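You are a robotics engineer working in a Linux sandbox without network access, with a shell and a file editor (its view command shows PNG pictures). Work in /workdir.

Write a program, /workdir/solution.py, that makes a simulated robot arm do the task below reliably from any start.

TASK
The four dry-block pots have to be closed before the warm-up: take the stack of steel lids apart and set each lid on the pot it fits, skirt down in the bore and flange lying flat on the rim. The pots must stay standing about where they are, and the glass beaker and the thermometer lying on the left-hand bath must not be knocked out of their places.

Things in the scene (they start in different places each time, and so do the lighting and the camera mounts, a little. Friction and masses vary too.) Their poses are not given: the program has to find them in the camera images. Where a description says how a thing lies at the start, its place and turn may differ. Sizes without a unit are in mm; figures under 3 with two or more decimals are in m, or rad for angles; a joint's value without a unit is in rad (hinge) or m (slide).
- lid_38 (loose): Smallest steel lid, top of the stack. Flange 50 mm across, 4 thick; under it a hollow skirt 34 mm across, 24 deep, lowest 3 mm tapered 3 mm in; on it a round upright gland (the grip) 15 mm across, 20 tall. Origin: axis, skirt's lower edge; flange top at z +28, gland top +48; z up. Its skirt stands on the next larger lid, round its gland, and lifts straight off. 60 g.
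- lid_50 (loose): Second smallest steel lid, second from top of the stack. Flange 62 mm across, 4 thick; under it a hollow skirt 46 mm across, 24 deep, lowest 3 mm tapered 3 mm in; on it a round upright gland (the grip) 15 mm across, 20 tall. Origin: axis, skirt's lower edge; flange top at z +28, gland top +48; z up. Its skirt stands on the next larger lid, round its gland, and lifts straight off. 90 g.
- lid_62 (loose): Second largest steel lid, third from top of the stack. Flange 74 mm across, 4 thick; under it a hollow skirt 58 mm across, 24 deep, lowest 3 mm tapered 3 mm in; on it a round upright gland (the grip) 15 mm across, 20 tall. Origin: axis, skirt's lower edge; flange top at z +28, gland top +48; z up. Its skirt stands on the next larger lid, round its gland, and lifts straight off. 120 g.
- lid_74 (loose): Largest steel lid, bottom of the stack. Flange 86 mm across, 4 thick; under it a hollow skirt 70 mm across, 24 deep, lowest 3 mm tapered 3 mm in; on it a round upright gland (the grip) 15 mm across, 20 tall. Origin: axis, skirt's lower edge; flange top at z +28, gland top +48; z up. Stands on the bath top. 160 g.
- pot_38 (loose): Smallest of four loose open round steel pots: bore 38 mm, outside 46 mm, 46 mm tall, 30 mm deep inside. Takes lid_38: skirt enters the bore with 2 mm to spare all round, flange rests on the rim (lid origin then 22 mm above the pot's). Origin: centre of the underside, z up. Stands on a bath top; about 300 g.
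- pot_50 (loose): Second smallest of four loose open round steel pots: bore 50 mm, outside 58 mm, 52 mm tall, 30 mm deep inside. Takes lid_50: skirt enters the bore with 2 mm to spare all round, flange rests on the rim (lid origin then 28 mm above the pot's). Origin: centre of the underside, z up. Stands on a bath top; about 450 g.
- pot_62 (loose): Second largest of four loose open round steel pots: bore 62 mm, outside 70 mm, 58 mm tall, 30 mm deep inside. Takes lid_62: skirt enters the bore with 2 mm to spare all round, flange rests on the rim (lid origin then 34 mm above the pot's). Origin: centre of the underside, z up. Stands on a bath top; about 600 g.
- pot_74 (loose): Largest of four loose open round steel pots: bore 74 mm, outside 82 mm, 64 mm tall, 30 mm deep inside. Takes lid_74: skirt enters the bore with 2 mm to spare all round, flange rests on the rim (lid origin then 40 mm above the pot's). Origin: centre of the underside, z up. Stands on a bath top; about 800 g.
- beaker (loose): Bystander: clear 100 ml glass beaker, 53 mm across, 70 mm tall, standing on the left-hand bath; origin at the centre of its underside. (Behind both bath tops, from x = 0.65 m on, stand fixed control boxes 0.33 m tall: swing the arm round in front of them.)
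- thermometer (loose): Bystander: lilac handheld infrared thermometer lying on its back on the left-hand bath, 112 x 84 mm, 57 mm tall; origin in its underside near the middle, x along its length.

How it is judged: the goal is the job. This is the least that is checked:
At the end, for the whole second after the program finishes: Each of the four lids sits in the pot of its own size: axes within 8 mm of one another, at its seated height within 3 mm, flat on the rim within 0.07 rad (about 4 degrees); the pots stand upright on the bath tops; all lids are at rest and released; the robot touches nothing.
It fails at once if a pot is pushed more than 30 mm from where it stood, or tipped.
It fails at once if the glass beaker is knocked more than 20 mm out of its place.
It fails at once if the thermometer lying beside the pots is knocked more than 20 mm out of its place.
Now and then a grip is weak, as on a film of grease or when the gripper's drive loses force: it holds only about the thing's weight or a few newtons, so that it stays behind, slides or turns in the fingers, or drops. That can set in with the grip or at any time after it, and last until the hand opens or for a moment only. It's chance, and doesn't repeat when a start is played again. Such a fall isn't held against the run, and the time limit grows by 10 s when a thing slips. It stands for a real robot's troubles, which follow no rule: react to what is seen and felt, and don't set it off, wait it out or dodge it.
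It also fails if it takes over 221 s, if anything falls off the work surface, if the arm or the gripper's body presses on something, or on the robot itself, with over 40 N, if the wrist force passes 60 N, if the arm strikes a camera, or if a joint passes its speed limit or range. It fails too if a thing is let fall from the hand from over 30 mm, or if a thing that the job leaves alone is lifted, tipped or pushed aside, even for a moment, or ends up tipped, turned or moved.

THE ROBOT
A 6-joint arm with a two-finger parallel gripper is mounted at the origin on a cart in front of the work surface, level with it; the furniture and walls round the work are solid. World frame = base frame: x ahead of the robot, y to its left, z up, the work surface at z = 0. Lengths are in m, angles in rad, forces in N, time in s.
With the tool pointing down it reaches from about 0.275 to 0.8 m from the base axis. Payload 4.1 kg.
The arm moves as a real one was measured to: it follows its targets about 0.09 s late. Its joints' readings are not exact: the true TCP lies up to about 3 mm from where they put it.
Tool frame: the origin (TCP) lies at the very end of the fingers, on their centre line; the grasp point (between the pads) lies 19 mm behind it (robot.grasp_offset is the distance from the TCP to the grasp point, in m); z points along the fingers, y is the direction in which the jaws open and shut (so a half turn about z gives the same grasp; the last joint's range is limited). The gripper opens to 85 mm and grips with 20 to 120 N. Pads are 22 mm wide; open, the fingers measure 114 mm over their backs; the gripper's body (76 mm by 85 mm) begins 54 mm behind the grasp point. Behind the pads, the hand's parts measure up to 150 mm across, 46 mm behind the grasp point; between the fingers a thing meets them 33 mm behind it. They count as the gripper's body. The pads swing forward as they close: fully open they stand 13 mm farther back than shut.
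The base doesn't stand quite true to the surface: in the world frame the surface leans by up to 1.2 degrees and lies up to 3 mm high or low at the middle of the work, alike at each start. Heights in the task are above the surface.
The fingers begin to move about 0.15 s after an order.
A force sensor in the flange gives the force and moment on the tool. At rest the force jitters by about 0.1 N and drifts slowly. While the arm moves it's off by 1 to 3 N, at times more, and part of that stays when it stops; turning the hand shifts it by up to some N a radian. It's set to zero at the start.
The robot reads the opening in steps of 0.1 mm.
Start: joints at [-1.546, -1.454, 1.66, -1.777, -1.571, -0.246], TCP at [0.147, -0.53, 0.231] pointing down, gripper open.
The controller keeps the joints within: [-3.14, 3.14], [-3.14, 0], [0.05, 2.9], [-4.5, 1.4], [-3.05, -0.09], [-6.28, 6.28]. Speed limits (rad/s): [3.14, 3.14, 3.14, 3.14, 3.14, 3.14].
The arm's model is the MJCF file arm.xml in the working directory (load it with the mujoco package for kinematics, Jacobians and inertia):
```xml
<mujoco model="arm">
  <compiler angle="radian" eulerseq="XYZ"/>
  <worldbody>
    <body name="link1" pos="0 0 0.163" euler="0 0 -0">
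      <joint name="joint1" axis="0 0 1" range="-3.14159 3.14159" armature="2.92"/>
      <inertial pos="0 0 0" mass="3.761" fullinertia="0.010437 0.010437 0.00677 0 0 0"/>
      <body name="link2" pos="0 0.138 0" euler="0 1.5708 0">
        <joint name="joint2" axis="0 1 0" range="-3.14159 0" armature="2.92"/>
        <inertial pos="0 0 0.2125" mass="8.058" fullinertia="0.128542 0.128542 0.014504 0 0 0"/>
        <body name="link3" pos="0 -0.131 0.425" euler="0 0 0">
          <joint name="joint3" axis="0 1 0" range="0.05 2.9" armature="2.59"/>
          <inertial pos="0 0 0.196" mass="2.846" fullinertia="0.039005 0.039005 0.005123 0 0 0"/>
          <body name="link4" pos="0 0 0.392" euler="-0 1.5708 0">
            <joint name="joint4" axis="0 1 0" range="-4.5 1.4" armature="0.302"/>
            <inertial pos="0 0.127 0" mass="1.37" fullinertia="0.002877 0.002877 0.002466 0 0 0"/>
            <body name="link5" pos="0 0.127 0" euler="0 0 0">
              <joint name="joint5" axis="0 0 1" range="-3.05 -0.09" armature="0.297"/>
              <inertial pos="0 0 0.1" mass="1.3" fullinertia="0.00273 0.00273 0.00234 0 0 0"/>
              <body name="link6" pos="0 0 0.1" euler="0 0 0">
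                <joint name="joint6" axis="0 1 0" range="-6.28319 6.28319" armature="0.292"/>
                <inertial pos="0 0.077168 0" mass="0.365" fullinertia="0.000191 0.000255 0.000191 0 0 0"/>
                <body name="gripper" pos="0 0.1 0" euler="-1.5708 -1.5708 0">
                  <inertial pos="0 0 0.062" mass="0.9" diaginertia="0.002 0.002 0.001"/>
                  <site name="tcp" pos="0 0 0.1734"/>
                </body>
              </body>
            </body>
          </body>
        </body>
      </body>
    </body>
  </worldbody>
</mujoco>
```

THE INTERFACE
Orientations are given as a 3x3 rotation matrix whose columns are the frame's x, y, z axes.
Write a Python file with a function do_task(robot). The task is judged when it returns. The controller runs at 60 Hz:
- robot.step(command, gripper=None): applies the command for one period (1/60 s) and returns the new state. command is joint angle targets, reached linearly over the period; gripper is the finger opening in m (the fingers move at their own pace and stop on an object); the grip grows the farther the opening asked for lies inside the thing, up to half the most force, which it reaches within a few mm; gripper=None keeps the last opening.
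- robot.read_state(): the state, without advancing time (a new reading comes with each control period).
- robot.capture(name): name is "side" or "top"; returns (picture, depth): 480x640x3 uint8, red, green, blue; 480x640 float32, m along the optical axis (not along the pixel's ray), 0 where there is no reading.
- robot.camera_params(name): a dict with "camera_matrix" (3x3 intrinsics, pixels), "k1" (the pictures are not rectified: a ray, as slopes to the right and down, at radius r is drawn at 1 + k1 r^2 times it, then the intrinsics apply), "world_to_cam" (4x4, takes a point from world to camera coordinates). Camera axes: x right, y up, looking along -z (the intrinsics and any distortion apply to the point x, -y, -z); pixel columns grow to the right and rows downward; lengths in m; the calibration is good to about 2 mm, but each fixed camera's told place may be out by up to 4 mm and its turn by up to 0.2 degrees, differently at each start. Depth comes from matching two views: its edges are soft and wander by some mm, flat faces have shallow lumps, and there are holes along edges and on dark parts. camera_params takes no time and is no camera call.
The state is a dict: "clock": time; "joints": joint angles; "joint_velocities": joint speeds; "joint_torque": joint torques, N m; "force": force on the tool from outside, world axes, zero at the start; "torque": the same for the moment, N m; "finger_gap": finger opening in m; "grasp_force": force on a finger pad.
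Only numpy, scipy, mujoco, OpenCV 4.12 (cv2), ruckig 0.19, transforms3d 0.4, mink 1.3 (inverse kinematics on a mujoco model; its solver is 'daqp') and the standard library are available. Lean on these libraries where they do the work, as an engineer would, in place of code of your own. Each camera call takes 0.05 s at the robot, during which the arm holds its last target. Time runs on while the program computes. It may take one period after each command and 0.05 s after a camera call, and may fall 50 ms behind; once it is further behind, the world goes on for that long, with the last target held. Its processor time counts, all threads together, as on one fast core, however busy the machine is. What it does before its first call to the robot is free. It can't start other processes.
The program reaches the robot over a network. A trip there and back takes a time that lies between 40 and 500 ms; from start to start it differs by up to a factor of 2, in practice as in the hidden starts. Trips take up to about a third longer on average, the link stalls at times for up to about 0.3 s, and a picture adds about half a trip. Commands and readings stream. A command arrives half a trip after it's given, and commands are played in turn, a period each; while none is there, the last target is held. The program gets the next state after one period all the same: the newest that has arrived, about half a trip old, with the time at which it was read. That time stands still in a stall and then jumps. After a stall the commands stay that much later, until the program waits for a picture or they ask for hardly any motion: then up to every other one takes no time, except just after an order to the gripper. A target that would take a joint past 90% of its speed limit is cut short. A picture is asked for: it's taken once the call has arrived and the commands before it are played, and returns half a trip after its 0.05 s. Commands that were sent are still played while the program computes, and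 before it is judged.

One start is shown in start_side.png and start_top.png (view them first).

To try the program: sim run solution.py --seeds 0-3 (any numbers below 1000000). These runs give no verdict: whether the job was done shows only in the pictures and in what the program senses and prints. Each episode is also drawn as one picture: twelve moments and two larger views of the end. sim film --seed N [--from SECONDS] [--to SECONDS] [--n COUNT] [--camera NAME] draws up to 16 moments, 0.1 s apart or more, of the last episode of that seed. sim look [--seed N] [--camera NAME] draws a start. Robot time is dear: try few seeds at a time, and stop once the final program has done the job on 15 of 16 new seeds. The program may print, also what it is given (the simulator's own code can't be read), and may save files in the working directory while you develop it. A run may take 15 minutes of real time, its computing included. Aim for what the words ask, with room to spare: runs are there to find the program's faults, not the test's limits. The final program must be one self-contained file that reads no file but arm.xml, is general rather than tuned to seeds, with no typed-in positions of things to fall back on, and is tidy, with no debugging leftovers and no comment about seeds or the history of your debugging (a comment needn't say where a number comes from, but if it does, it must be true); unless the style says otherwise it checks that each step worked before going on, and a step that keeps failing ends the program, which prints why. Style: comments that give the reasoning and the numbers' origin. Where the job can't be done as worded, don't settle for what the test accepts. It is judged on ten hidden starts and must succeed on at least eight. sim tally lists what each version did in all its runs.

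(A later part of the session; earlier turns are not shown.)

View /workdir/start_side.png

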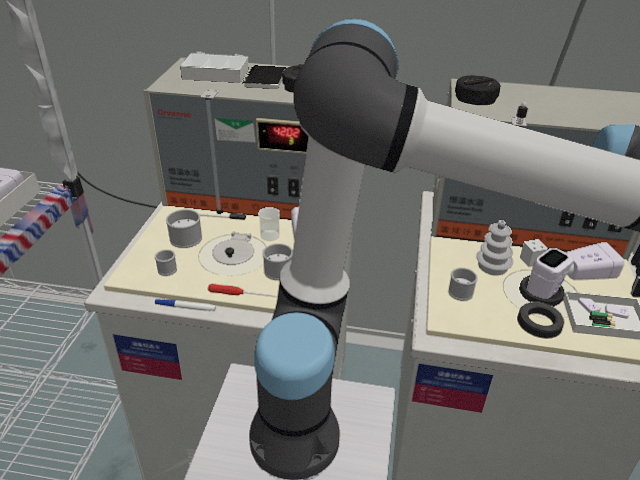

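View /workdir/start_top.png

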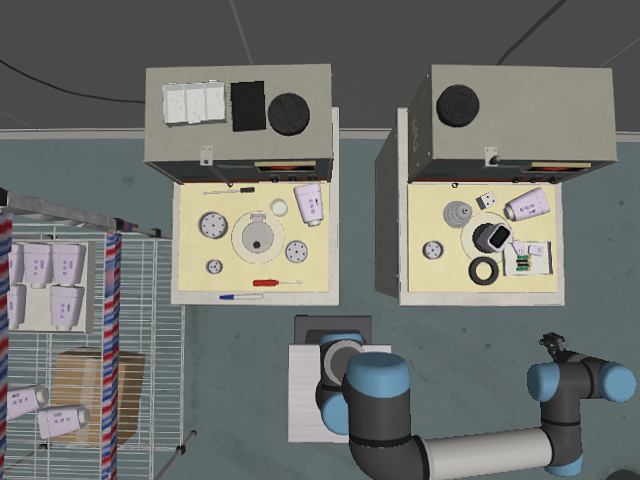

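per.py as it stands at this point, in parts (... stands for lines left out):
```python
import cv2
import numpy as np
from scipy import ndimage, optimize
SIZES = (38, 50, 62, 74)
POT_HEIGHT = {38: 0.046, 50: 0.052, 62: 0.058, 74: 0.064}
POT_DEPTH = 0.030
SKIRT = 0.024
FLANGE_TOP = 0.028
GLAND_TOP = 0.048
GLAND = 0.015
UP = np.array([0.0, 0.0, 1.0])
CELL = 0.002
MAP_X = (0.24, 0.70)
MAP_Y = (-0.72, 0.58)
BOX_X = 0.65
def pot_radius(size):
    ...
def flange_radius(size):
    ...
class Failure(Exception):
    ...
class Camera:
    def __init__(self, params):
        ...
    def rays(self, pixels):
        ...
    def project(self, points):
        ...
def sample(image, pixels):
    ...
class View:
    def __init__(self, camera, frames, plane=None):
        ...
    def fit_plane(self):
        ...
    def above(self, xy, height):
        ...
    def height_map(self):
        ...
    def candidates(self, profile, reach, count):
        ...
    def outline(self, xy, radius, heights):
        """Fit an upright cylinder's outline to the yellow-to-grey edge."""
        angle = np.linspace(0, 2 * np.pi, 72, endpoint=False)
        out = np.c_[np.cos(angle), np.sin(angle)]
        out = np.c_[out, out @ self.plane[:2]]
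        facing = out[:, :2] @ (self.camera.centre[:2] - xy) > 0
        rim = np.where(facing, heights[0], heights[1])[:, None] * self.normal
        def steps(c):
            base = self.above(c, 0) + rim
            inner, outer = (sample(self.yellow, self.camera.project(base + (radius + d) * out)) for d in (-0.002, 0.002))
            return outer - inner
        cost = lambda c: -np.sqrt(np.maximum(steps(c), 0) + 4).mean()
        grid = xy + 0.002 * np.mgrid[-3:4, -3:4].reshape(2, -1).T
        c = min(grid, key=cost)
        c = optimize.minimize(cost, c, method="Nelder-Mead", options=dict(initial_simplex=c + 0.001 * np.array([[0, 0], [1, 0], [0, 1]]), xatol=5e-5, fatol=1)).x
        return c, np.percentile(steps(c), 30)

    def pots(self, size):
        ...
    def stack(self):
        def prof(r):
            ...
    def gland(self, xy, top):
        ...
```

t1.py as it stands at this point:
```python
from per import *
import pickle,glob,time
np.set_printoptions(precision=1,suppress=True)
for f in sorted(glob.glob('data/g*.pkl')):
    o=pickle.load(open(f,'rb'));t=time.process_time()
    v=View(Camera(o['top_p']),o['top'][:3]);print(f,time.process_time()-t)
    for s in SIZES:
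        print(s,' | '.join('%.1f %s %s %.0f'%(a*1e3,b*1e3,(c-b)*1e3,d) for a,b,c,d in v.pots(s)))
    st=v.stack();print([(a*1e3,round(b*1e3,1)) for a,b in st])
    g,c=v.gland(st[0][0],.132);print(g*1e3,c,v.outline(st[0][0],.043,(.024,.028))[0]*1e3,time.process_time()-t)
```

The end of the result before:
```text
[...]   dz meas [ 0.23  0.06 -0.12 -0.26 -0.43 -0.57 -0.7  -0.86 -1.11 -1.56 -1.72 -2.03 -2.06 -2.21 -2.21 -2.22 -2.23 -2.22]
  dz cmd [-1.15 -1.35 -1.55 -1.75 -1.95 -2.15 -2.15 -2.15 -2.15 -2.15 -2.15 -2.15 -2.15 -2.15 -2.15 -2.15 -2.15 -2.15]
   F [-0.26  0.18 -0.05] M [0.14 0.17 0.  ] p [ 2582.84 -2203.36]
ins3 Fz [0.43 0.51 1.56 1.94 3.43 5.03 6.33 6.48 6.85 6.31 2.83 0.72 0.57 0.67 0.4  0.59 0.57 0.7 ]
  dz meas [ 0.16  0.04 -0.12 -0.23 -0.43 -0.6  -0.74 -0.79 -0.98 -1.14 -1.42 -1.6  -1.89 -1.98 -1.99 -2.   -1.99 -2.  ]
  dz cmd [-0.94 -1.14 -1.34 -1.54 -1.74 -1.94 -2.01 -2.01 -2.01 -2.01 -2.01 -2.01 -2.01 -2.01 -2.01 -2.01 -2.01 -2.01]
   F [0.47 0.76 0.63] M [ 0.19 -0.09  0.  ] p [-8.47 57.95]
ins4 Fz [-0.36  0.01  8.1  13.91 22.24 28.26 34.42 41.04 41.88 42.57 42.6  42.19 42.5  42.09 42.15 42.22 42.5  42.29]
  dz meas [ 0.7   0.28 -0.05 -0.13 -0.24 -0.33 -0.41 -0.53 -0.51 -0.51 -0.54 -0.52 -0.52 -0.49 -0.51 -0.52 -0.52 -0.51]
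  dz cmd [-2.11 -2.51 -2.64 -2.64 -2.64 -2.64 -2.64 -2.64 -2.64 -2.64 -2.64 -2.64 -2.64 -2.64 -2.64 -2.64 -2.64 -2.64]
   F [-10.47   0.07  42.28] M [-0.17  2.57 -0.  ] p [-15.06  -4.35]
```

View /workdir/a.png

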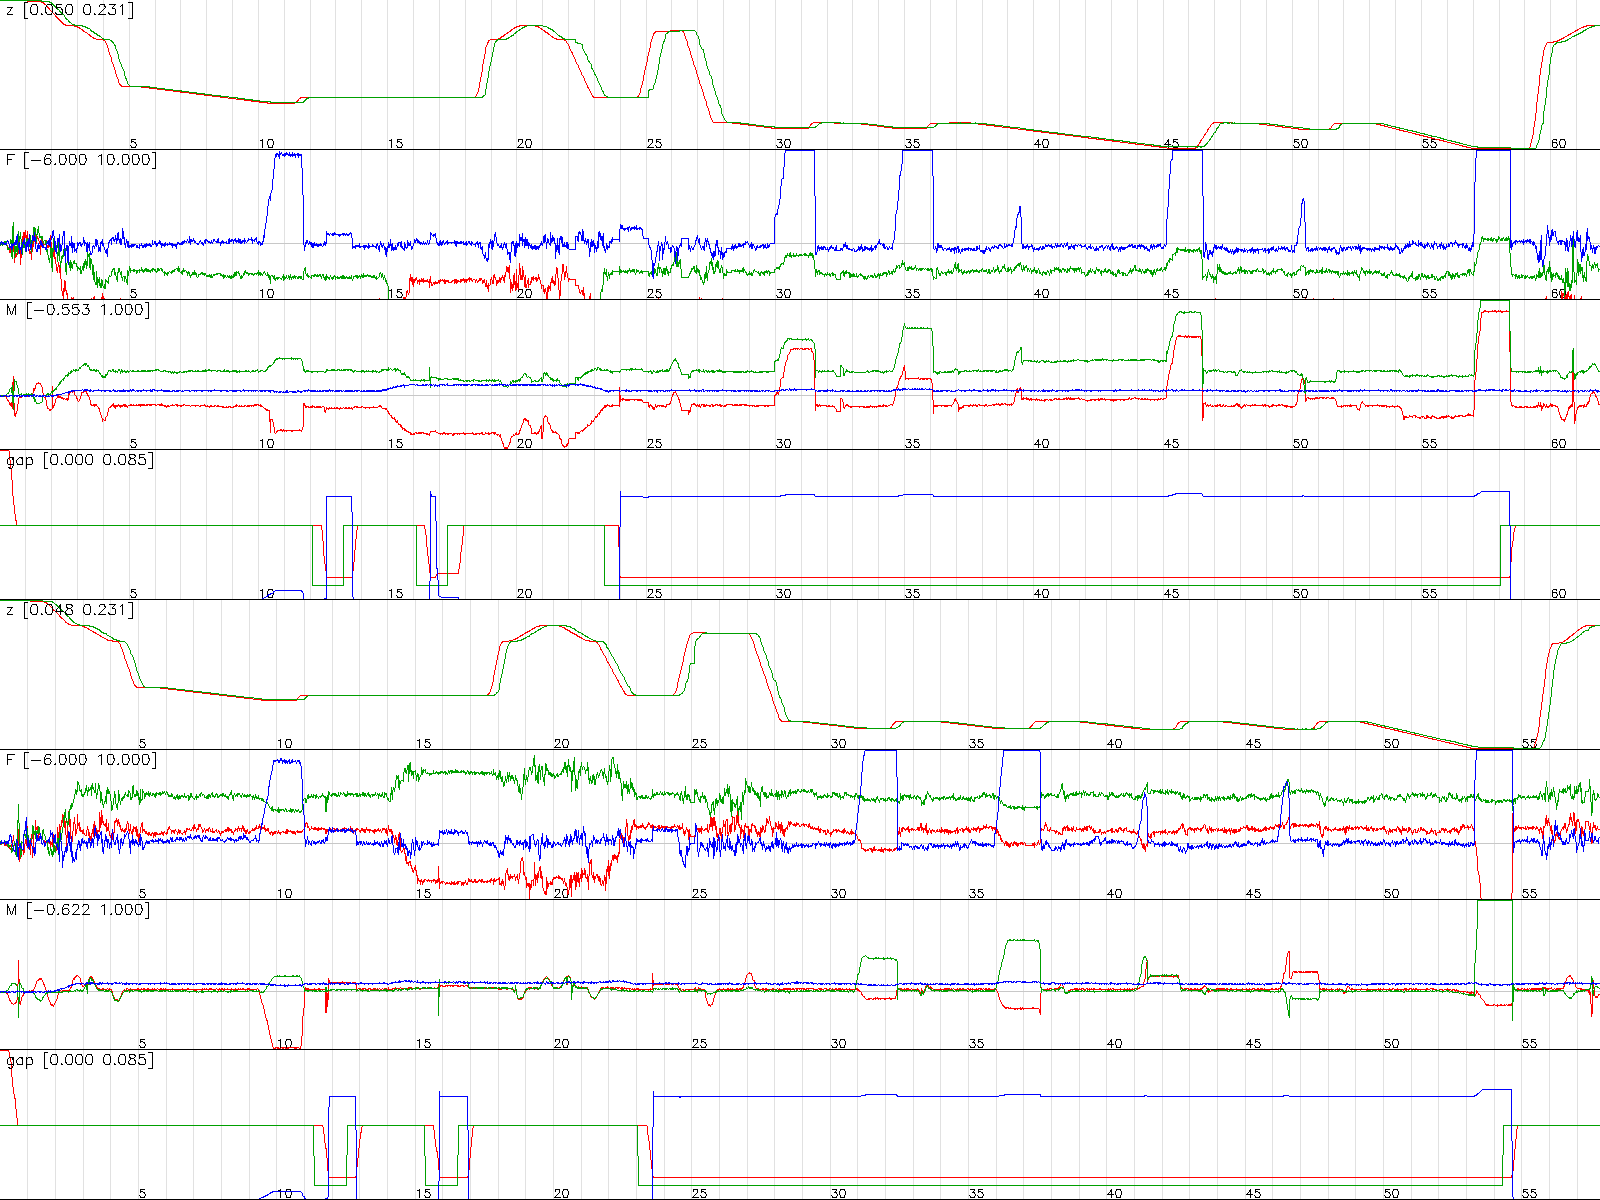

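```bash
cd /workdir; cat > solution.py <<'E'
"""Close the four dry-block pots with the lids from the stack.

The top camera finds pots and lids to about a millimetre relative to one
another, but its frame and the arm's differ by more than the 5 mm that a skirt
forgives (2 mm of play and 3 mm of taper). So the first lid is centred in the
fingers and then looked at, which measures that difference, and each seated lid
refines it. Heights are found by touch. After each step the camera checks where
the lid really is, and a lid that slipped is fetched from wherever it came to rest.

Metres, radians, newtons and seconds; a "size" is a pot's bore in millimetres.
"""
from collections import deque
from dataclasses import dataclass

import cv2
import mink
import mujoco
import numpy as np
import ruckig
from scipy import ndimage, optimize
from scipy.spatial.transform import Rotation

# Dimensions from the task. A lid's heights count from its skirt's lower edge.
SIZES = (38, 50, 62, 74)  # from the top of the stack down
POT_HEIGHT = {38: 0.046, 50: 0.052, 62: 0.058, 74: 0.064}
POT_DEPTH = 0.030
SKIRT = 0.024
FLANGE_TOP = 0.028
GLAND_TOP = 0.048
GLAND = 0.015
BOX_X = 0.65  # front of the control boxes
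PAD_WIDTH = 0.022
DT = 1 / 60

# The height map covers both baths and the front of the control boxes.
CELL = 0.002
MAP_MIN = np.array([0.24, -0.72])
MAP_MAX = np.array([0.70, 0.58])
TALLEST = 0.16  # the stack, 132 mm, is the tallest thing on the baths; above this is the arm

TRAVEL = 0.165  # height at which the empty hand passes over everything
PARK = np.array([0.31, -0.06, 0.20])  # between the baths, where the arm hides neither
ACROSS = -np.pi / 2  # jaws along y: the hand's narrow side faces the control boxes

OPEN = 0.040  # 12 mm each side of a gland, more than the camera's error
GRIP = 0.006  # far enough inside a gland for full force; an empty hand closes to this
GRIP_HEIGHT = FLANGE_TOP + 0.003  # fingertips just clear of the flange
SLIDE = GLAND_TOP - GRIP_HEIGHT  # how far a lid can sink in the fingers and still be held
FIRM = 20.0  # pad force; a sound grip reads about 58 N

# Contact measured up to 20 N/mm, so a target that leads the last reading by no
# more than this presses with about 25 N, however late the readings come.
LEAD = 0.0012
TOUCH = 4.0  # the force reading wanders by about 1 N while creeping
ATTEMPTS = 5

# The half-open hand and the wrist as spheres: along the jaws, behind the TCP, radius.
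HAND = np.array([(side * y, back, radius) for side in (-1, 1) for y, back, radius in (
    (0.025, 0.012, 0.012), (0.027, 0.032, 0.014), (0.040, 0.052, 0.020),
    (0.054, 0.070, 0.021), (0.045, 0.095, 0.022))]
    + [(0, 0.110, 0.045), (0, 0.155, 0.045), (0, 0.200, 0.045)])
WRIST_RADIUS = 0.06
ROOM = 0.02  # clearance beyond which more is of no use


class Failure(Exception):
    """A step that cannot be made to work; the message says why."""


def pot_radius(size):
    return size / 2000 + 0.004


def skirt_radius(size):
    return size / 2000 - 0.002


def flange_radius(size):
    return size / 2000 + 0.006


def unit(v):
    return v / np.linalg.norm(v)


def heading(angle):
    """Horizontal unit vector(s)."""
    return np.stack([np.cos(angle), np.sin(angle), np.zeros_like(angle)], -1)


def tool_frame(yaw, axis):
    """Tool orientation with the jaws along `yaw` and the wrist along `axis` from the TCP."""
    z = -unit(axis)
    x = unit(np.cross(heading(yaw), z))
    return np.c_[x, np.cross(z, x), z]


def turned(vector, about, angle):
    return Rotation.from_rotvec(about * angle).apply(vector)


@dataclass
class Lid:
    """A lid as the camera sees it."""
    size: int
    origin: np.ndarray
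    axis: np.ndarray
    on_stack: bool = False  # its height then follows from the lids' dimensions

    def point(self, height):
        return self.origin + height * self.axis


# ---------------------------------------------------------------- seeing

class Camera:
    def __init__(self, params):
        self.focal = np.diag(params["camera_matrix"])[:2]
        self.principal = params["camera_matrix"][:2, 2]
        self.k1 = params["k1"]
        self.R, self.t = params["world_to_cam"][:3, :3], params["world_to_cam"][:3, 3]
        self.centre = -self.R.T @ self.t
        self.pixel_rays = self.rays(np.arange(640.0), np.arange(480.0))

    def rays(self, columns, rows):
        """World rays through a grid of pixels, scaled to unit depth."""
        drawn = (np.dstack(np.meshgrid(columns, rows)) - self.principal) / self.focal
        slope = drawn
        for _ in range(5):
            slope = drawn / (1 + self.k1 * np.sum(slope**2, -1, keepdims=True))
        return np.dstack([slope[..., 0], -slope[..., 1], -np.ones(slope.shape[:2])]) @ self.R

    def project(self, points):
        p = points @ self.R.T + self.t
        slope = np.stack([p[..., 0], -p[..., 1]], -1) / -p[..., 2:]
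        return slope * (1 + self.k1 * np.sum(slope**2, -1, keepdims=True)) * self.focal + self.principal

    def sample(self, image, points):
        return ndimage.map_coordinates(image, self.project(points).T[::-1], order=1, mode="nearest")


class View:
    """A few averaged pictures from the top camera, and what can be measured in them.

    Depth tells things apart, but its edges wander, so places come from colour.
    """

    def __init__(self, camera, frames, plane=None):
        self.camera = camera
        rgb = np.mean([picture for picture, _ in frames], 0, dtype=np.float32)
        self.grey = rgb.mean(2)
        # High on the bath tops and near zero on steel, however the steel is shaded.
        self.yellow = (rgb[..., 0] + rgb[..., 1]) / 2 - rgb[..., 2]
        depths = np.array([depth for _, depth in frames])
        count = (depths > 0).sum(0)
        self.depth = (depths.sum(0) / np.maximum(count, 1)).astype(np.float32)
        self.points = camera.centre + camera.pixel_rays * self.depth[..., None]
        x, z = self.points[..., 0], self.points[..., 2]
        arm = (count > 0) & (z > TALLEST) & (x < BOX_X - 0.04)
        self.valid = (count > 0) & (cv2.dilate(arm.astype(np.uint8), np.ones((7, 7))) == 0)
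        self.plane = self.fit_plane() if plane is None else plane
        self.normal = unit(np.r_[-self.plane[:2], 1.0])
        self.height = self.height_of(self.points)
        self.map = self.height_map()

    def fit_plane(self):
        """The bath tops as z = a x + b y + c."""
        x, z = self.points[..., 0], self.points[..., 2]
        near = self.valid & (abs(z) < 0.025) & (x > MAP_MIN[0]) & (x < BOX_X)
        bath = near & (self.yellow > 0.6 * np.percentile(self.yellow[near], 75))
        p = self.points[ndimage.binary_erosion(bath, iterations=2)]
        return np.linalg.lstsq(np.c_[p[:, :2], np.ones(len(p))], p[:, 2], rcond=None)[0]

    def above(self, xy, height):
        """The point(s) at a height over a place on the bath tops."""
        z = xy @ self.plane[:2] + self.plane[2]
        return np.concatenate([xy, z[..., None]], -1) + np.multiply.outer(height, self.normal)

    def height_of(self, points):
        return points[..., 2] - points[..., :2] @ self.plane[:2] - self.plane[2]

    def foot_of(self, points):
        return points[..., :2] - np.multiply.outer(self.height_of(points), self.normal[:2])

    def height_map(self):
        """Greatest height seen over each cell; -1 where nothing is seen."""
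        shape = np.round((MAP_MAX - MAP_MIN) / CELL).astype(int)
        ij = np.round((self.foot_of(self.points[self.valid]) - MAP_MIN) / CELL).astype(int)
        inside = np.all((ij >= 0) & (ij < shape), 1)
        grid = np.full(shape, -1.0, np.float32)
        np.maximum.at(grid, tuple(ij[inside].T), self.height[self.valid][inside].astype(np.float32))
        # A pixel is larger than a cell, so cells that fall between pixels borrow from next door.
        return np.where(grid > -1, grid, cv2.dilate(grid, np.ones((3, 3))))

    def matches(self, profile, reach, count):
        """The places most like a round thing's height profile, each with its rms misfit."""
        n = int(reach / CELL)
        r = CELL * np.hypot(*np.mgrid[-n:n + 1, -n:n + 1])
        disc = (r <= reach).astype(np.float32)
        model = ndimage.gaussian_filter(profile(r), 0.003 / CELL)  # depth is soft by a pixel
        seen = (self.map > -1).astype(np.float32)
        h = np.clip(self.map, 0, float(model.max()) + 0.03)
        squares = (cv2.filter2D(h * h, -1, disc) - 2 * cv2.filter2D(h, -1, model * disc)
                   + cv2.filter2D(seen, -1, model**2 * disc))
        cover = cv2.filter2D(seen, -1, disc)
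        rms = np.sqrt(np.maximum(squares, 0) / np.maximum(cover, 1))
        rms[cover < 0.6 * disc.sum()] = 1.0
        ij = np.argwhere(rms == ndimage.minimum_filter(rms, 11))
        return [(MAP_MIN + CELL * k, rms[tuple(k)]) for k in ij[np.argsort(rms[tuple(ij.T)])[:count]]]

    def fit_pot(self, size, xy):
        """Fit a pot's outline to the yellow-to-grey edge near xy.

        Also returns the colour step that 70 % of the outline reaches: about 25
        for the right pot and 0 for a look-alike or a pot of another size.
        """
        out = heading(np.linspace(0, 2 * np.pi, 72, endpoint=False))[:, :2]
        # The outline is the foot on the side towards the camera and the rim on the far side.
        height = np.where(out @ (self.camera.centre[:2] - xy) > 0, 0, POT_HEIGHT[size])

        def steps(centre):
            inner, outer = (self.camera.sample(self.yellow, self.above(centre + r * out, height))
                            for r in pot_radius(size) + np.array([-0.002, 0.002]))
            return outer - inner

        def cost(centre):  # the root favours an edge all round over a strong one on one side
            return -np.sqrt(np.maximum(steps(centre), 0) + 4).mean()

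        start = min(xy + 0.002 * np.mgrid[-4:5, -4:5].reshape(2, -1).T, key=cost)
        simplex = start + 0.001 * np.array([[0, 0], [1, 0], [0, 1]])
        centre = optimize.minimize(cost, start, method="Nelder-Mead",
                                   options=dict(initial_simplex=simplex, xatol=5e-5, fatol=1)).x
        return centre, np.percentile(steps(centre), 30)

    def find_pot(self, size):
        radius, height = pot_radius(size), POT_HEIGHT[size]

        def profile(r):
            return np.select([r < radius - 0.005, r < radius + 0.001], [height - POT_DEPTH, height], 0.0)

        places = self.matches(profile, radius + 0.010, 4)
        # True pots misfit by up to 13 mm; the outline decides among the likely places.
        fits = [(*self.fit_pot(size, xy), misfit) for xy, misfit in places]
        centre, step, misfit = max(fits, key=lambda fit: fit[1] - 1000 * fit[2])
        if step < 5 or misfit > 0.02:
            raise Failure(f"pot_{size} is not to be seen")
        return centre

    def find_stack(self):
        def profile(r):
            flanges = sum(FLANGE_TOP * (r < flange_radius(size)) for size in SIZES)
            return flanges + (GLAND_TOP - FLANGE_TOP) * (r < GLAND / 2)

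        (xy, misfit), = self.matches(profile, flange_radius(SIZES[-1]) + 0.009, 1)
        if misfit > 0.022:  # the stack gives under 10 mm, other things over 30
            raise Failure("the stack of lids is not to be seen")
        return xy

    def upright_lid(self, size, xy, level):
        """The lid standing upright within 10 mm of xy with its skirt at `level`, or None."""
        # The dark hole in the gland marks the axis to a fraction of a pixel.
        places = xy + 0.00025 * np.mgrid[-40:41, -40:41].reshape(2, -1).T
        pixels = self.camera.project(self.above(places, level + GLAND_TOP))
        u, v = corner = pixels.min(0).astype(int) - 8
        patch = self.grey[v:v + 26, u:u + 26]
        spot = ndimage.gaussian_filter(patch, 0.6) - ndimage.gaussian_filter(patch, 1.2)
        darkness = -ndimage.map_coordinates(spot, (pixels - corner).T[::-1], order=3) / np.median(patch)
        xy = places[darkness.argmax()]

        # The flange must be at its height and level, as far as the soft depth can tell.
        out = heading(np.linspace(0, 2 * np.pi, 36, endpoint=False))[:, :2]
        radius = flange_radius(size) - 0.009
        ring = self.above(xy + radius * out, level + FLANGE_TOP)
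        error = self.camera.sample(self.height, ring) - (level + FLANGE_TOP)
        rise = np.linalg.norm(2 * error @ out / len(out))
        if darkness.max() < 0.1 or abs(np.median(error)) > 0.008 or rise > 0.007:
            return None
        return Lid(size, self.above(xy, level), self.normal)

    def obstacles(self, around, reach, without=()):
        """Tops of the things near a place, leaving out some (centre, radius) discs."""
        coarse = cv2.dilate(self.map, np.ones((2, 2)))[::2, ::2]
        ij = np.argwhere(coarse > 0.008)
        xy = MAP_MIN + 2 * CELL * ij
        keep = np.linalg.norm(xy - around, axis=1) < reach
        for centre, radius in without:
            keep &= np.linalg.norm(xy - centre, axis=1) > radius
        return self.above(xy[keep], coarse[tuple(ij[keep].T)])

    def free_places(self, radius):
        """Places with bare bath top all round, well in front of the control boxes."""
        bare = ndimage.median_filter(abs(self.map), 3) < 0.007
        room = CELL * ndimage.distance_transform_edt(bare)
        xy = MAP_MIN + 5 * CELL * np.argwhere(room[::5, ::5] > radius)
        return xy[xy[:, 0] < BOX_X - 0.09]


class LidSearch:
    """Finds a lid that fell, in any attitude, by drawing it into the view from before."""

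    def __init__(self, size, view, before):
        self.size, self.view, self.before = size, view, before
        parts = ((skirt_radius(size), 0, SKIRT), (flange_radius(size), SKIRT, FLANGE_TOP),
                 (GLAND / 2, FLANGE_TOP, GLAND_TOP))
        geoms = "".join(f'<geom type="cylinder" size="{r}" fromto="0 0 {a} 0 0 {b}"/>' for r, a, b in parts)
        self.model = mujoco.MjModel.from_xml_string(f"<mujoco><worldbody>{geoms}</worldbody></mujoco>")
        self.data = mujoco.MjData(self.model)
        mujoco.mj_forward(self.model, self.data)

    def arrival(self):
        """The middle of the largest patch that has risen since the view before, or None."""
        view = self.view
        xy = view.points[..., :2]
        on_baths = np.all((xy > MAP_MIN) & (xy < [BOX_X, MAP_MAX[1]]), 2) & (view.height > -0.01)
        risen = view.valid & self.before.valid & on_baths & (view.height - self.before.height > 0.010)
        labels, count = ndimage.label(ndimage.binary_opening(risen, iterations=2))
        if count == 0:
            return None
        largest = labels == 1 + np.bincount(labels[labels > 0] - 1).argmax()
        return np.median(view.points[largest], 0)

    def fit(self, near):
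        """The lid's best pose near a point on it, and the share of the change left unexplained."""
        view, before, camera = self.view, self.before, self.view.camera
        half = int((flange_radius(self.size) + 0.025) * camera.focal[0] / (camera.centre[2] - near[2]))
        u, v = camera.project(near).astype(int) - half
        n = 2 * half
        window = np.s_[v:v + n, u:u + n]
        fine = (np.arange(2 * n) - 0.5) / 2  # four rays to a pixel
        rays = camera.rays(u + fine, v + fine).reshape(-1, 3)
        valid = view.valid[window] & before.valid[window]
        depth, yellow = view.depth[window], view.yellow[window]
        # What lies behind the lid is the farther of the two views.
        moved_in = before.depth[window] > depth
        back_yellow = np.where(moved_in, before.yellow[window], yellow)
        back_depth = np.where(valid, np.maximum(before.depth[window], depth), np.median(depth))
        back_fine = np.kron(back_depth, np.ones((2, 2))).ravel()
        steel = np.percentile(yellow, 10)
        distance, geom = np.zeros(len(rays)), np.zeros(len(rays), np.int32)

        def misfit(nearer, cover):
            nearer, cover = (cv2.resize(a.reshape(2 * n, 2 * n), (n, n), interpolation=cv2.INTER_AREA)
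                             for a in (nearer, cover))
            drawn_depth = back_depth - cv2.GaussianBlur(nearer, (0, 0), 1.0)
            drawn_yellow = back_yellow + cover * (steel - back_yellow)
            errors = np.r_[(drawn_depth - depth)[valid] / 0.005, (drawn_yellow - yellow)[valid] / 10]
            return errors / (1 + errors**2) ** 0.25  # large errors count only linearly

        def pose(p):  # flange centre in mm from `near`, then the tilt in steps of 0.04 rad
            turn = Rotation.from_rotvec([0.04 * p[3], 0.04 * p[4], 0]).as_matrix()
            return near + p[:3] / 1000 - FLANGE_TOP * turn[:, 2], turn

        def residuals(p):
            origin, turn = pose(p)
            eye, looks = (camera.centre - origin) @ turn, rays @ turn
            mujoco.mj_multiRay(self.model, self.data, eye, looks.ravel(), None, 1, -1,
                               geom, distance, None, len(rays), mujoco.mjMAXVAL)
            hit = eye + looks * distance[:, None]
            hollow = (hit[:, 2] < 1e-4) & (np.hypot(hit[:, 0], hit[:, 1]) < skirt_radius(self.size) - 0.003)
            nearer = np.where(geom < 0, -1.0, back_fine - distance - SKIRT * hollow)
            return misfit(np.maximum(nearer, 0), (nearer > -0.005).astype(float))

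        def refine(p, steps):  # the drawing is jagged, so slopes are taken over whole units
            def slopes(p):
                return np.array([residuals(p + d) - residuals(p - d) for d in np.eye(5)]).T / 2
            return optimize.least_squares(residuals, p, slopes, max_nfev=steps, method="lm", x_scale=1.0)

        starts = [np.r_[0, 0, -8 * np.sin(tilt), tilt / 0.04 * heading(angle)[:2]]
                  for tilt, count in ((0.01, 1), (0.5, 6), (1.2, 8), (2.4, 6))
                  for angle in np.linspace(0, 2 * np.pi, count, endpoint=False)]
        rough = sorted((refine(p, 4) for p in starts), key=lambda fit: fit.cost)
        best = min((refine(fit.x, 12) for fit in rough[:3]), key=lambda fit: fit.cost)
        origin, turn = pose(best.x)
        nothing = misfit(np.zeros(len(rays)), np.zeros(len(rays)))
        return Lid(self.size, origin, turn[:, 2]), 2 * best.cost / (nothing @ nothing)


def clearance(spheres, radii, obstacles):
    """Least gap between some spheres and the columns under the obstacle points."""
    centres = np.minimum(spheres, [MAP_MAX[0], np.inf, np.inf])  # the boxes go on behind the map
    d = centres[:, None] - obstacles
    d[..., 2] = np.maximum(d[..., 2], 0)
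    return np.min(np.linalg.norm(d, axis=2) - radii[:, None], initial=ROOM)


def hand_clearance(tcp, yaw, axis, obstacles):
    frame = tool_frame(yaw, axis)
    return clearance(tcp + HAND[:, :1] * frame[:, 1] - HAND[:, 1:2] * frame[:, 2], HAND[:, 2], obstacles)


class Calibration:
    """What must be added to a point seen by the camera to put the TCP there."""

    def __init__(self):
        self.places, self.shifts = [], []
        self.rise = 0.0

    def add(self, seen, reached):
        self.places.append(seen[:2])
        self.shifts.append((reached - seen)[:2])

    def to_arm(self, point):
        if not self.places:
            return point + [0, 0, self.rise]
        # Gaussian process: a common shift (6 mm, the camera's told pose), a part that varies
        # across the baths (1.5 mm, its turn and the joints' errors) and 0.8 mm of noise.
        places = np.array(self.places + [point[:2]])
        apart = np.linalg.norm(places[:, None] - places, axis=2)
        kernel = 6.0**2 + 1.5**2 * np.exp(-(apart / 0.4) ** 2)
        weights = np.linalg.solve(kernel[:-1, :-1] + 0.8**2 * np.eye(len(self.places)), kernel[-1, :-1])
        return point + np.r_[weights @ self.shifts, self.rise]


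# ---------------------------------------------------------------- moving

class Arm:
    """Streams a tool pose (pos, yaw of the jaws, axis towards the wrist) to the robot."""

    def __init__(self, robot):
        self.robot = robot
        self.model = mujoco.MjModel.from_xml_path("arm.xml")
        self.data = mujoco.MjData(self.model)
        self.target = mink.Configuration(self.model)
        self.task = mink.FrameTask("tcp", "site", position_cost=1.0, orientation_cost=0.3)
        self.limits = [mink.ConfigurationLimit(self.model)]
        self.state = robot.read_state()
        self.target.update(self.state["joints"])
        self.pos = self.measured()
        frame = self.data.site("tcp").xmat.reshape(3, 3)
        self.yaw, self.axis = np.arctan2(frame[1, 1], frame[0, 1]), -frame[:, 2]
        self.opening = OPEN
        self.forces = deque(maxlen=10)
        self.zero = np.zeros(3)

    def measured(self):
        self.data.qpos[:] = self.state["joints"]
        mujoco.mj_kinematics(self.model, self.data)
        return self.data.site("tcp").xpos.copy()

    def solve(self, configuration, pos, yaw, axis, iterations):
        turn = mink.SO3.from_matrix(tool_frame(yaw, axis))
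        self.task.set_target(mink.SE3.from_rotation_and_translation(turn, pos))
        for _ in range(iterations):
            velocity = mink.solve_ik(configuration, [self.task], DT, "daqp", 1e-8, limits=self.limits)
            configuration.integrate_inplace(velocity, DT)

    def wrist_at(self, pos, yaw, axis):
        """The wrist joints' places for a tool pose, or None if the arm cannot take it with ease."""
        trial = mink.Configuration(self.model, self.target.q)
        start, goal = np.r_[self.pos, self.yaw, self.axis], np.r_[pos, yaw, axis]
        for p in np.linspace(start, goal, 12):
            self.solve(trial, p[:3], p[3], p[4:], 2)
        wrist = np.array([trial.data.body(name).xpos for name in ("link4", "link5", "link6")])
        reached = np.linalg.norm(trial.data.site("tcp").xpos - pos) < 0.001
        # Away from the base column, and the hand not folded back against the forearm.
        easy = np.hypot(*wrist[2, :2]) > 0.28 and abs(trial.q[4] + np.pi / 2) < 1.0 and trial.q[3] < -0.7
        return wrist if reached and easy else None

    def step(self):
        self.solve(self.target, self.pos, self.yaw, self.axis, 2)
        self.state = self.robot.step(self.target.q, self.opening)
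        self.forces.append(self.state["force"])

    def wait(self, seconds, until=lambda: False):
        """Hold still for a time, or until something comes true; tells whether it did."""
        for _ in range(round(seconds / DT)):
            self.step()
            if until():
                return True
        return False

    def settle(self):
        """Wait for the arm to catch up with its target."""
        self.wait(1.5, lambda: np.abs(self.state["joints"] - self.target.q).max() < 0.0008)

    def tare(self):
        """Zero the force at rest: each move and each turn of the hand shifts it."""
        self.settle()
        self.wait(self.forces.maxlen * DT)
        self.zero = np.mean(self.forces, 0)

    def move(self, pos, yaw=None, axis=None, speed=0.35, bend=(0, 0, 0)):
        """Move smoothly in a straight line, or in an arc whose middle is off it by `bend`."""
        start = np.r_[self.pos, self.yaw, self.axis]
        change = np.r_[pos, self.yaw if yaw is None else yaw, self.axis if axis is None else axis] - start
        # Turns count as travel at a 0.25 m radius, which keeps the wrist under half its speed limit.
        length = max(np.linalg.norm(change[:3]) + 2 * np.linalg.norm(bend), 0.25 * abs(change[3]),
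                     0.5 * np.linalg.norm(change[4:]), 1e-4)
        request = ruckig.InputParameter(1)
        request.target_position = [length]
        request.max_velocity, request.max_acceleration, request.max_jerk = [speed], [1.0], [6.0]
        trajectory = ruckig.Trajectory(1)
        ruckig.Ruckig(1).calculate(request, trajectory)
        for k in range(1, int(trajectory.duration / DT) + 2):
            s = trajectory.at_time(min(k * DT, trajectory.duration))[0][0] / length
            p = start + s * change
            self.pos, self.yaw, self.axis = p[:3] + 4 * s * (1 - s) * np.asarray(bend), p[3], p[4:]
            self.step()

    def creep(self, goal, limit=TOUCH, lead=LEAD):
        """Creep towards a goal; True if something stopped the hand, which then rests on it."""
        direction = unit(goal - self.pos)
        progress, since = -np.inf, self.state["clock"]
        while True:
            here = self.measured() @ direction
            ahead = self.pos @ direction - here
            if here > progress + 0.0003:
                progress, since = here, self.state["clock"]
            stuck = self.state["clock"] - since > 1.5
            if stuck or (self.zero - self.state["force"]) @ direction > limit:
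                self.pos = self.pos - ahead * direction
                return True
            if goal @ direction - here < 0.0004:
                return False
            # Readings are about 0.25 s behind the target, so this pace just uses up the lead.
            advance = min((goal - self.pos) @ direction, lead - ahead, lead / 0.25 * DT)
            self.pos = self.pos + max(advance, 0) * direction
            self.step()

    def fingers(self, opening):
        self.opening = opening
        if not self.wait(2.5, lambda: abs(self.state["finger_gap"] - opening) < 0.002):
            raise Failure("the fingers are blocked")

    def holding(self):
        return GRIP + 0.003 < self.state["finger_gap"] < GLAND + 0.004

    def firm(self):
        return self.holding() and self.state["grasp_force"] > FIRM

    def grip(self):
        """Close on a gland, anew if the grip is weak; True once it is firm."""
        for _ in range(3):
            self.settle()
            self.opening = GRIP
            self.wait(1.5, lambda: self.state["finger_gap"] < GLAND + 0.001)
            self.wait(0.3)  # for the force to build up
            if self.firm():
                return True
            found = self.holding()
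            self.fingers(OPEN)
            if not found:
                break
        return False


# ---------------------------------------------------------------- the job

class Job:
    def __init__(self, robot):
        self.robot = robot
        self.camera = Camera(robot.camera_params("top"))
        self.arm = Arm(robot)
        self.calibration = Calibration()
        self.view = self.before = View(self.camera, self.pictures())
        self.up = self.view.normal
        self.pots = {size: self.view.find_pot(size) for size in SIZES}
        self.stack = self.view.find_stack()

    def say(self, text):
        print(f"{self.arm.state['clock']:6.1f} s  {text}")

    def pictures(self):
        return [self.robot.capture("top") for _ in range(2)]

    def over(self, xy, height):
        """The arm's target for a height over a place that the camera saw."""
        return self.calibration.to_arm(self.view.above(xy, height))

    def height_now(self):
        return self.view.height_of(self.arm.pos) - self.calibration.rise

    def rise_to(self, height, speed=0.35):
        self.arm.move(self.arm.pos + (height - self.height_now()) * self.up, speed=speed)

    def look(self):
        """Take the hand out of the way and look again."""
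        if self.height_now() < TRAVEL:
            self.rise_to(TRAVEL)
        self.arm.move(PARK, ACROSS, self.up, speed=0.45)
        self.arm.settle()
        self.before, self.view = self.view, View(self.camera, self.pictures(), self.view.plane)

    def roomiest_yaw(self, xy, height, radius, sweep=(0.0,)):
        """The jaws' direction, and its clearance, for work on a thing of this radius.

        The hand may be going to turn by the angles in `sweep`. Among
        directions with room enough, the one nearest to ACROSS wins.
        """
        obstacles = self.view.obstacles(xy, 0.14, [(xy, radius + 0.010)])
        tcp = self.view.above(xy, height)
        options = [(yaw, min(hand_clearance(tcp, yaw + turn, self.up, obstacles) for turn in sweep))
                   for yaw in ACROSS + np.radians(np.arange(-90, 91, 15))]
        return max(options, key=lambda option: option[1] - 0.002 * abs(option[0] - ACROSS))

    # Finding a lid

    def seated(self, size):
        """The lid, if the camera sees it lying in its pot."""
        lid = self.view.upright_lid(size, self.pots[size], POT_HEIGHT[size] - SKIRT)
        # 2 mm of play, and the taper may have drawn the pot 3 mm towards the lid.
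        if lid and np.linalg.norm(self.view.foot_of(lid.origin) - self.pots[size]) < 0.007:
            return lid
        return None

    def on_stack(self, size):
        lid = self.view.upright_lid(size, self.stack, FLANGE_TOP * SIZES[::-1].index(size))
        if lid:
            lid.on_stack = True
        return lid

    def locate(self, size, last):
        """Find a lid, given where it was seen last (None if not yet)."""
        lid = self.on_stack(size)
        if lid:
            return lid
        search = LidSearch(size, self.view, self.before)
        near = search.arrival()
        if near is None and last is not None:
            near = last.point(FLANGE_TOP)
        if near is None:
            raise Failure(f"lid_{size} is not on the stack")
        lid, unexplained = search.fit(near)
        tilt = np.arccos(lid.axis @ self.up)
        xy, level = self.view.foot_of(lid.point(FLANGE_TOP)), self.view.height_of(lid.origin)
        self.say(f"lid_{size} lies at {xy.round(3)}, {1000 * level:.0f} mm up, "
                 f"tilted {np.degrees(tilt):.0f} degrees (misfit {unexplained:.2f})")
        if tilt < np.radians(9):
            return self.view.upright_lid(size, xy, level) or lid
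        return lid

    # Picking up

    def reach_gland(self, lid, yaw):
        """Feel for the top of an upright lid's gland, then put the open fingers round it."""
        arm = self.arm
        xy, top = self.view.foot_of(lid.origin), self.view.height_of(lid.point(GLAND_TOP))
        # Until the camera's heights are tied to the arm's they can be 10 mm out.
        margin = 0.004 if lid.on_stack and self.calibration.places else 0.012
        arm.opening = 0.0
        arm.move(self.over(xy, TRAVEL), yaw, self.up, speed=0.45)
        arm.move(self.over(xy, top + margin), speed=0.2)
        arm.tare()
        if not arm.creep(self.over(xy, top - 0.015)):
            return False
        if lid.on_stack:
            self.calibration.rise += self.height_now() - top
        contact = arm.pos
        arm.move(contact + 0.003 * self.up)
        arm.fingers(OPEN)
        arm.move(contact - (GLAND_TOP - GRIP_HEIGHT) * self.up, speed=0.05)
        return True

    def centre(self, lid):
        """Pinch the gland from two sides, which leaves it on the hand's axis; True if done."""
        xy, height = self.view.foot_of(lid.origin), self.view.height_of(lid.point(GRIP_HEIGHT))
        sweep = np.radians([-45, 0, 45])
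        yaw, _ = self.roomiest_yaw(xy, height, flange_radius(lid.size), sweep)
        if not self.reach_gland(lid, yaw + sweep[0]):
            return False
        for turn in sweep[[0, -1]]:
            self.arm.move(self.arm.pos, yaw + turn)
            if not self.arm.grip():
                return False
            self.arm.fingers(OPEN)
        return True

    def calibrate(self):
        """Measure the camera's offset on the top lid, once the fingers have centred it."""
        size = SIZES[0]
        for _ in range(ATTEMPTS):
            lid = self.on_stack(size)
            if lid is None:
                raise Failure(f"lid_{size} is not standing on top of the stack")
            centred = self.centre(lid)
            reached = self.arm.pos
            self.look()
            lid = self.on_stack(size)
            if centred and lid:
                self.calibration.add(lid.point(GRIP_HEIGHT), reached)
                self.say(f"camera to arm: {(1000 * (reached - lid.point(GRIP_HEIGHT))).round(1)} mm")
                return
        raise Failure("could not centre the top lid in the fingers")

    def pick(self, lid):
        """Grip an upright lid; True if it is held."""
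        xy, height = self.view.foot_of(lid.origin), self.view.height_of(lid.point(GRIP_HEIGHT))
        radius = flange_radius(SIZES[-1] if lid.on_stack else lid.size)
        yaw, room = self.roomiest_yaw(xy, height, radius)
        if room < -0.005:  # the spheres and the soft depth both overstate things
            raise Failure(f"there is no room for the hand at lid_{lid.size}")
        return self.reach_gland(lid, yaw) and self.arm.grip()

    # Carrying

    def route(self, size, start, goal):
        """Plan an arc between two places: its bend, and the lowest safe height for the skirt.

        A lid may drop at any time, so it goes low and, where it can, not over other things.
        """
        things = self.view.obstacles((start + goal) / 2, np.linalg.norm(goal - start) / 2 + 0.2)[::2]
        heights = self.view.height_of(things)
        standing = (heights < TALLEST) & (things[:, 0] < BOX_X - 0.015)
        things, heights = things[standing], heights[standing]
        s = np.linspace(0, 1, 41)[:, None]
        aside = np.cross(unit(np.r_[goal - start, 0]), [0, 0, 1])
        options = []
        for sway in np.linspace(-0.12, 0.12, 13):
            path = start + s * (goal - start) + 4 * s * (1 - s) * sway * aside[:2]
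            # No nearer to the boxes or to the baths' front edge than the ends are anyway.
            if (path[:, 0].max() > max(start[0], goal[0], BOX_X - 0.11) + 1e-6
                    or path[:, 0].min() < min(start[0], goal[0], 0.36) - 1e-6):
                continue
            apart = np.linalg.norm(path[:, None] - things[:, :2], axis=2)
            under = np.max(heights * (apart < flange_radius(size) + 0.012), 1, initial=0)
            # The knuckles, 75 mm to each side, are 60 mm higher than the skirt's edge.
            beside = np.max(heights * (apart < 0.085), initial=0) - 0.060
            length = np.linalg.norm(np.diff(path, axis=0), axis=1).sum()
            options.append((length * (1 + under.mean() / 0.02), sway * aside, max(under.max(), beside)))
        _, bend, highest = min(options, key=lambda option: option[0])
        return bend, highest + SLIDE + 0.006

    def carry(self, lid, route, yaw):
        """Lift a gripped lid and take it over its pot; True if it is still held there."""
        arm, (bend, level) = self.arm, route
        gripped_at = arm.pos
        self.rise_to(level + GRIP_HEIGHT, speed=0.2)
        if arm.holding() and not arm.firm():
            self.say(f"the grip on lid_{lid.size} went weak: putting it back")
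            arm.move(gripped_at + SLIDE * self.up, speed=0.1)
            arm.tare()
            arm.creep(gripped_at, lead=2 * LEAD)
            return False
        if not arm.holding():
            return False
        arm.move(self.over(self.pots[lid.size], level + GRIP_HEIGHT), yaw, bend=bend, speed=0.3)
        return arm.holding()

    def insert(self, size):
        """Lower the held lid into its pot; True if it came to rest there."""
        arm, pot = self.arm, self.pots[size]
        rim = POT_HEIGHT[size] + GRIP_HEIGHT  # TCP height with the skirt's edge level with the rim
        seat = rim - SKIRT
        # The lid may have sunk in the fingers unnoticed, so all the rest of the way is felt.
        arm.move(self.over(pot, rim + SLIDE + 0.003), speed=0.2)
        arm.tare()
        if arm.holding():
            arm.creep(self.over(pot, rim + 0.003), lead=2.5 * LEAD)
        aim, pushed = pot, None
        for k in range(7):
            if not arm.holding():
                return False
            # Twice the touch force lets the taper draw a pot the last millimetres.
            if not arm.creep(self.over(aim, rim - 0.007), limit=2 * TOUCH):
                return arm.creep(self.over(aim, seat - 0.008)) and arm.holding()
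            if self.height_now() < seat + SLIDE:
                return arm.holding()  # a sunken lid is seated this early
            # On the rim or the taper: try round about, first where the contact pushed the lid.
            self.say(f"lid_{size} met the rim")
            if pushed is None:
                force = np.mean(arm.forces, 0) - arm.zero
                pushed = np.arctan2(force[1], force[0])
            aim = pot + 0.005 * heading(pushed + np.radians([0, 180, 60, -60, 120, -120, 0][k]))[:2]
            clear = self.height_now() + 0.004
            self.rise_to(clear)
            arm.move(self.over(aim, clear))
            arm.tare()
        return False

    def put_down(self, size, lean=0.0):
        """Stand the held lid on bare bath top; `lean` is the tool's angle to it about the jaws."""
        arm = self.arm
        tcp_height = self.grip_point(lean) @ [0, 1]
        places = self.view.free_places(flange_radius(size) + 0.004)
        places = places[np.argsort(np.linalg.norm(places - arm.pos[:2], axis=1))]
        for xy in places[::3]:
            obstacles = self.view.obstacles(xy, 0.4)
            for yaw in ACROSS + np.radians([0, 45, -45, 90, -90, 135, -135, 180]):
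                axis = turned(self.up, heading(yaw), lean)
                sideways = self.grip_point(lean)[0] * np.cross(heading(yaw), self.up)
                if self.fits(self.view.above(xy, tcp_height) + sideways, yaw, axis, obstacles):
                    ground = self.over(xy, tcp_height) + sideways
                    self.rise_to(TRAVEL + tcp_height, speed=0.2)
                    arm.move(ground + TRAVEL * self.up, yaw, axis, speed=0.25)
                    arm.move(ground + SLIDE * self.up, speed=0.2)
                    arm.tare()
                    arm.creep(ground - 0.015 * self.up, lead=1.5 * LEAD)
                    arm.fingers(OPEN)
                    arm.move(arm.pos + 0.03 * axis, speed=0.1)
                    return
        raise Failure(f"there is no free place to put lid_{size} down")

    # Standing a fallen lid up

    @staticmethod
    def grip_point(lean):
        """The TCP, sideways and along the lid, for a tool at an angle to the lid's axis.

        The pads cross the gland at its middle and their corners stay clear of the flange.
        """
        crossing = 0.014
        past = (crossing - (GRIP_HEIGHT - FLANGE_TOP) - PAD_WIDTH / 2 * abs(np.sin(lean))) / np.cos(lean)
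        return np.array([-past * np.sin(lean), FLANGE_TOP + crossing - past * np.cos(lean)])

    def fits(self, tcp, yaw, axis, obstacles):
        """Whether there is room for the hand and the wrist in a pose."""
        if hand_clearance(tcp, yaw, axis, obstacles) < 0.002:
            return False
        wrist = self.arm.wrist_at(tcp, yaw, axis)
        return wrist is not None and clearance(wrist, np.full(3, WRIST_RADIUS), obstacles) > 0

    def stand_up(self, lid):
        """Take a tilted lid by its gland and stand it on the bath top."""
        arm = self.arm
        tilt = np.arccos(lid.axis @ self.up)
        if tilt > np.radians(100):
            raise Failure(f"lid_{lid.size} lies upside down, with its gland out of reach")
        # The jaws lie along the line it is tilted about, so the tool can lean as room allows.
        hinge = np.cross(self.up, lid.axis)
        yaw = (np.arctan2(hinge[1], hinge[0]) - ACROSS + np.pi / 2) % np.pi + ACROSS - np.pi / 2
        sense = np.sign(hinge @ heading(yaw))
        xy = self.view.foot_of(lid.point(FLANGE_TOP))
        obstacles = self.view.obstacles(xy, 0.4, [(xy, flange_radius(lid.size) + 0.012)])
        for lean in -sense * np.radians([0, 15, 30, 40, 50, 60]):
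            axis = turned(lid.axis, heading(yaw), lean)
            sideways, along = self.grip_point(lean)
            tcp = lid.point(along) + sideways * np.cross(heading(yaw), lid.axis)
            if axis @ self.up > np.cos(np.radians(45)) and self.fits(tcp, yaw, axis, obstacles):
                break
        else:
            raise Failure(f"there is no room for the hand at the fallen lid_{lid.size}")
        tcp = self.calibration.to_arm(tcp)
        ready = tcp + 0.025 * axis
        arm.opening = OPEN
        arm.move(ready + (TRAVEL - self.view.height_of(ready)) * self.up, yaw, axis)
        arm.move(ready, speed=0.2)
        arm.tare()
        if arm.creep(tcp, lead=2.5 * LEAD):
            arm.move(arm.pos + 0.002 * axis)
        if arm.grip():
            arm.move(arm.pos + 0.02 * unit(axis + self.up), speed=0.05)
            self.put_down(lid.size, lean)
        else:
            arm.move(ready, speed=0.1)

    # The whole

    def transfer(self, lid):
        """Take an upright lid to its pot; returns where the TCP seated it, or None."""
        size, pot = lid.size, self.pots[lid.size]
        # Planned beforehand, so that the lid does not wait in the hand.
        route = self.route(size, self.view.foot_of(lid.origin), pot)
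        yaw, room = self.roomiest_yaw(pot, POT_HEIGHT[size] - SKIRT + GRIP_HEIGHT, pot_radius(size))
        if room < -0.005:
            raise Failure(f"there is no room for the hand at pot_{size}")
        if not self.pick(lid):
            self.say(f"got no hold of lid_{size}")
            return None
        seated_at = None
        if self.carry(lid, route, yaw):
            if self.insert(size):
                seated_at = self.arm.pos
            elif self.arm.holding():
                self.put_down(size)
        if not self.arm.holding():
            self.say(f"lid_{size} is no longer in the hand")
        self.arm.fingers(OPEN)
        return seated_at

    def close_pot(self, size):
        lid = None
        for _ in range(ATTEMPTS):
            lid = self.locate(size, lid)
            centre, step = self.view.fit_pot(size, self.pots[size])
            if step > 5:  # an earlier try may have shifted the pot
                self.pots[size] = centre
            seated_at = None
            if lid.axis @ self.up < np.cos(np.radians(9)):
                self.stand_up(lid)
            else:
                seated_at = self.transfer(lid)
            self.look()
            seated = self.seated(size)
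            if seated:
                if seated_at is not None and lid.on_stack:
                    self.calibration.add(seated.point(GRIP_HEIGHT), seated_at)
                self.pots[size] = self.view.foot_of(seated.origin)
                self.say(f"lid_{size} is seated")
                return
        raise Failure(f"lid_{size} is not in its pot after {ATTEMPTS} tries")

    def run(self):
        # Round the front of the right-hand bath, clear of the base.
        self.arm.move([PARK[0], -0.30, self.arm.pos[2]], ACROSS, self.up, speed=0.45)
        self.calibrate()
        for size in SIZES:
            self.close_pot(size)
        for size in SIZES:
            if not self.seated(size):
                raise Failure(f"lid_{size} no longer lies in its pot")
        self.say("all four pots are closed")


def do_task(robot):
    try:
        Job(robot).run()
    except Failure as failure:
        print(f"Stopped: {failure}")
E
cat > t3.py <<'E'
import solution as S, pickle,glob,time,numpy as np,mujoco
print(mujoco.__version__, mujoco.mj_multiRay.__doc__)
np.set_printoptions(precision=1,suppress=True)
for f in sorted(glob.glob('data/g*.pkl')):
    o=pickle.load(open(f,'rb'));t=time.process_time()
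    class R:
        def camera_params(s,n):return o['top_p']
        def read_state(s):return o['state']
        def capture(s,n):return o['top'][np.random.randint(6)]
    j=S.Job(R());print(time.process_time()-t,{k:v*1e3 for k,v in j.pots.items()},[bool(j.on_stack(s)) for s in S.SIZES],[j.seated(s) for s in S.SIZES])
    for i,s in enumerate(S.SIZES):
        t=time.process_time()
        print(s,np.array(j.roomiest_yaw(j.pots[s],S.POT_HEIGHT[s]+.007,S.pot_radius(s)))*[57.3,1e3],np.array(j.roomiest_yaw(j.stack,.115-.028*i,.043))*[57.3,1e3],[x*1e3 for x in j.route(s,j.stack,j.pots[s])],len(j.view.free_places(S.flange_radius(s)+.004)),time.process_time()-t)
E
python t3.py
```

```text
3.10.0 mj_multiRay(m: mujoco._structs.MjModel, d: mujoco._structs.MjData, pnt: typing.Annotated[numpy.typing.NDArray[numpy.float64], "[3, 1]"], vec: typing.Annotated[numpy.typing.NDArray[numpy.float64], "[m, 1]"], geomgroup: typing.Annotated[numpy.typing.NDArray[numpy.uint8], "[6, 1]"] | None, flg_static: bool, bodyexclude: typing.SupportsInt | typing.SupportsIndex, geomid: typing.Annotated[numpy.typing.NDArray[numpy.int32], "[m, 1]", "flags.writeable"], dist: typing.Annotated[numpy.typing.NDArray[numpy.float64], "[m, 1]", "flags.writeable"], normal: typing.Annotated[numpy.typing.NDArray[numpy.float64], "[m, 1]", "flags.writeable"] | None, nray: typing.SupportsInt | typing.SupportsIndex, cutoff: typing.SupportsFloat | typing.SupportsIndex) -> None

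Intersect multiple rays emanating from a single point, compute normals if given. Similar semantics to mj_ray, but vec, normal and dist are arrays. Geoms further than cutoff are ignored.

1.7767518820000001 {38: array([427.3, 154.7]), 50: array([563.4, 340.1]), 62: array([ 386.4, -306.9]), 74: array([476.3, 425. ])} [True, False, False, False] [None, None, None, None]
38 [-90.  20.] [-90.  20.] [array([ 0.,  0., -0.]), np.float64(153.13247560822703)] 164 0.09765933300000018
50 [-90.  20.] [-90.  20.] [array([-119.5,   10.8,   -0. ]), np.float64(153.13247560822703)] 61 0.11499153100000026
62 [-90.  20.] [-90.  20.] [array([-0.,  0.,  0.]), np.float64(153.13247560822703)] 21 0.08883660900000034
74 [-90.  20.] [-90.  20.] [array([-99.9,  -4.5,   0. ]), np.float64(153.13247560822703)] 10 0.10035379400000011
1.5425495820000004 {38: array([359.4, 286.6]), 50: array([ 590.7, -352.3]), 62: array([463.5, 419.5]), 74: array([ 475.7, -283.4])} [True, False, False, False] [None, None, None, None]
38 [-90.  20.] [-90.  20.] [array([17.8,  9.1, -0. ]), np.float64(153.7273482022427)] 172 0.08917203900000015
50 [-90.    5.3] [-90.  20.] [array([-0., -0.,  0.]), np.float64(153.7273482022427)] 78 0.13303389100000018
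62 [-90.  20.] [-90.  20.] [array([79.6, -8.4,  0. ]), np.float64(153.7273482022427)] 37 0.09262619999999977
74 [-90.  20.] [-90.  20.] [array([-79.6,  -7.8,   0. ]), np.float64(153.72734820224267)] 16 0.10853923799999965
1.674998133 {38: array([ 471.9, -353.4]), 50: array([560.9, 365.3]), 62: array([416.9, 112.3]), 74: array([445.3, 439.3])} [True, False, False, False] [None, None, None, None]
38 [-135.   20.] [-90.  20.] [array([-0., -0.,  0.]), np.float64(150.2935556423442)] 200 0.08362370699999921
50 [-90.  20.] [-90.  20.] [array([-19.4,   5. ,  -0. ]), np.float64(150.2935556423442)] 101 0.0966833230000006
62 [-90.  20.] [-90.  20.] [array([99.9, -4.9,  0. ]), np.float64(150.2935556423442)] 58 0.07697799399999994
74 [-90.  20.] [-90.  20.] [array([-39.9,   2.7,  -0. ]), np.float64(150.2935556423442)] 19 0.08105199600000113
1.4516203070000007 {38: array([464.5, 444.8]), 50: array([456.4, 148.3]), 62: array([ 396.5, -296.5]), 74: array([ 584.6, -324.8])} [True, False, False, False] [None, None, None, None]
38 [-90.  20.] [-90.  20.] [array([ 47.5, -36.7,   0. ]), np.float64(148.2459688993764)] 205 0.09028990000000015
50 [-90.  20.] [-90.  20.] [array([-0., -0.,  0.]), np.float64(148.2459688993764)] 113 0.10521315599999959
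62 [-90.  20.] [-90.  20.] [array([-0., -0.,  0.]), np.float64(148.2459688993764)] 45 0.11199178000000032
74 [-90.   18.4] [-90.  20.] [array([-56.6, -19.8,   0. ]), np.float64(148.2459688993764)] 11 0.12656075700000002
```

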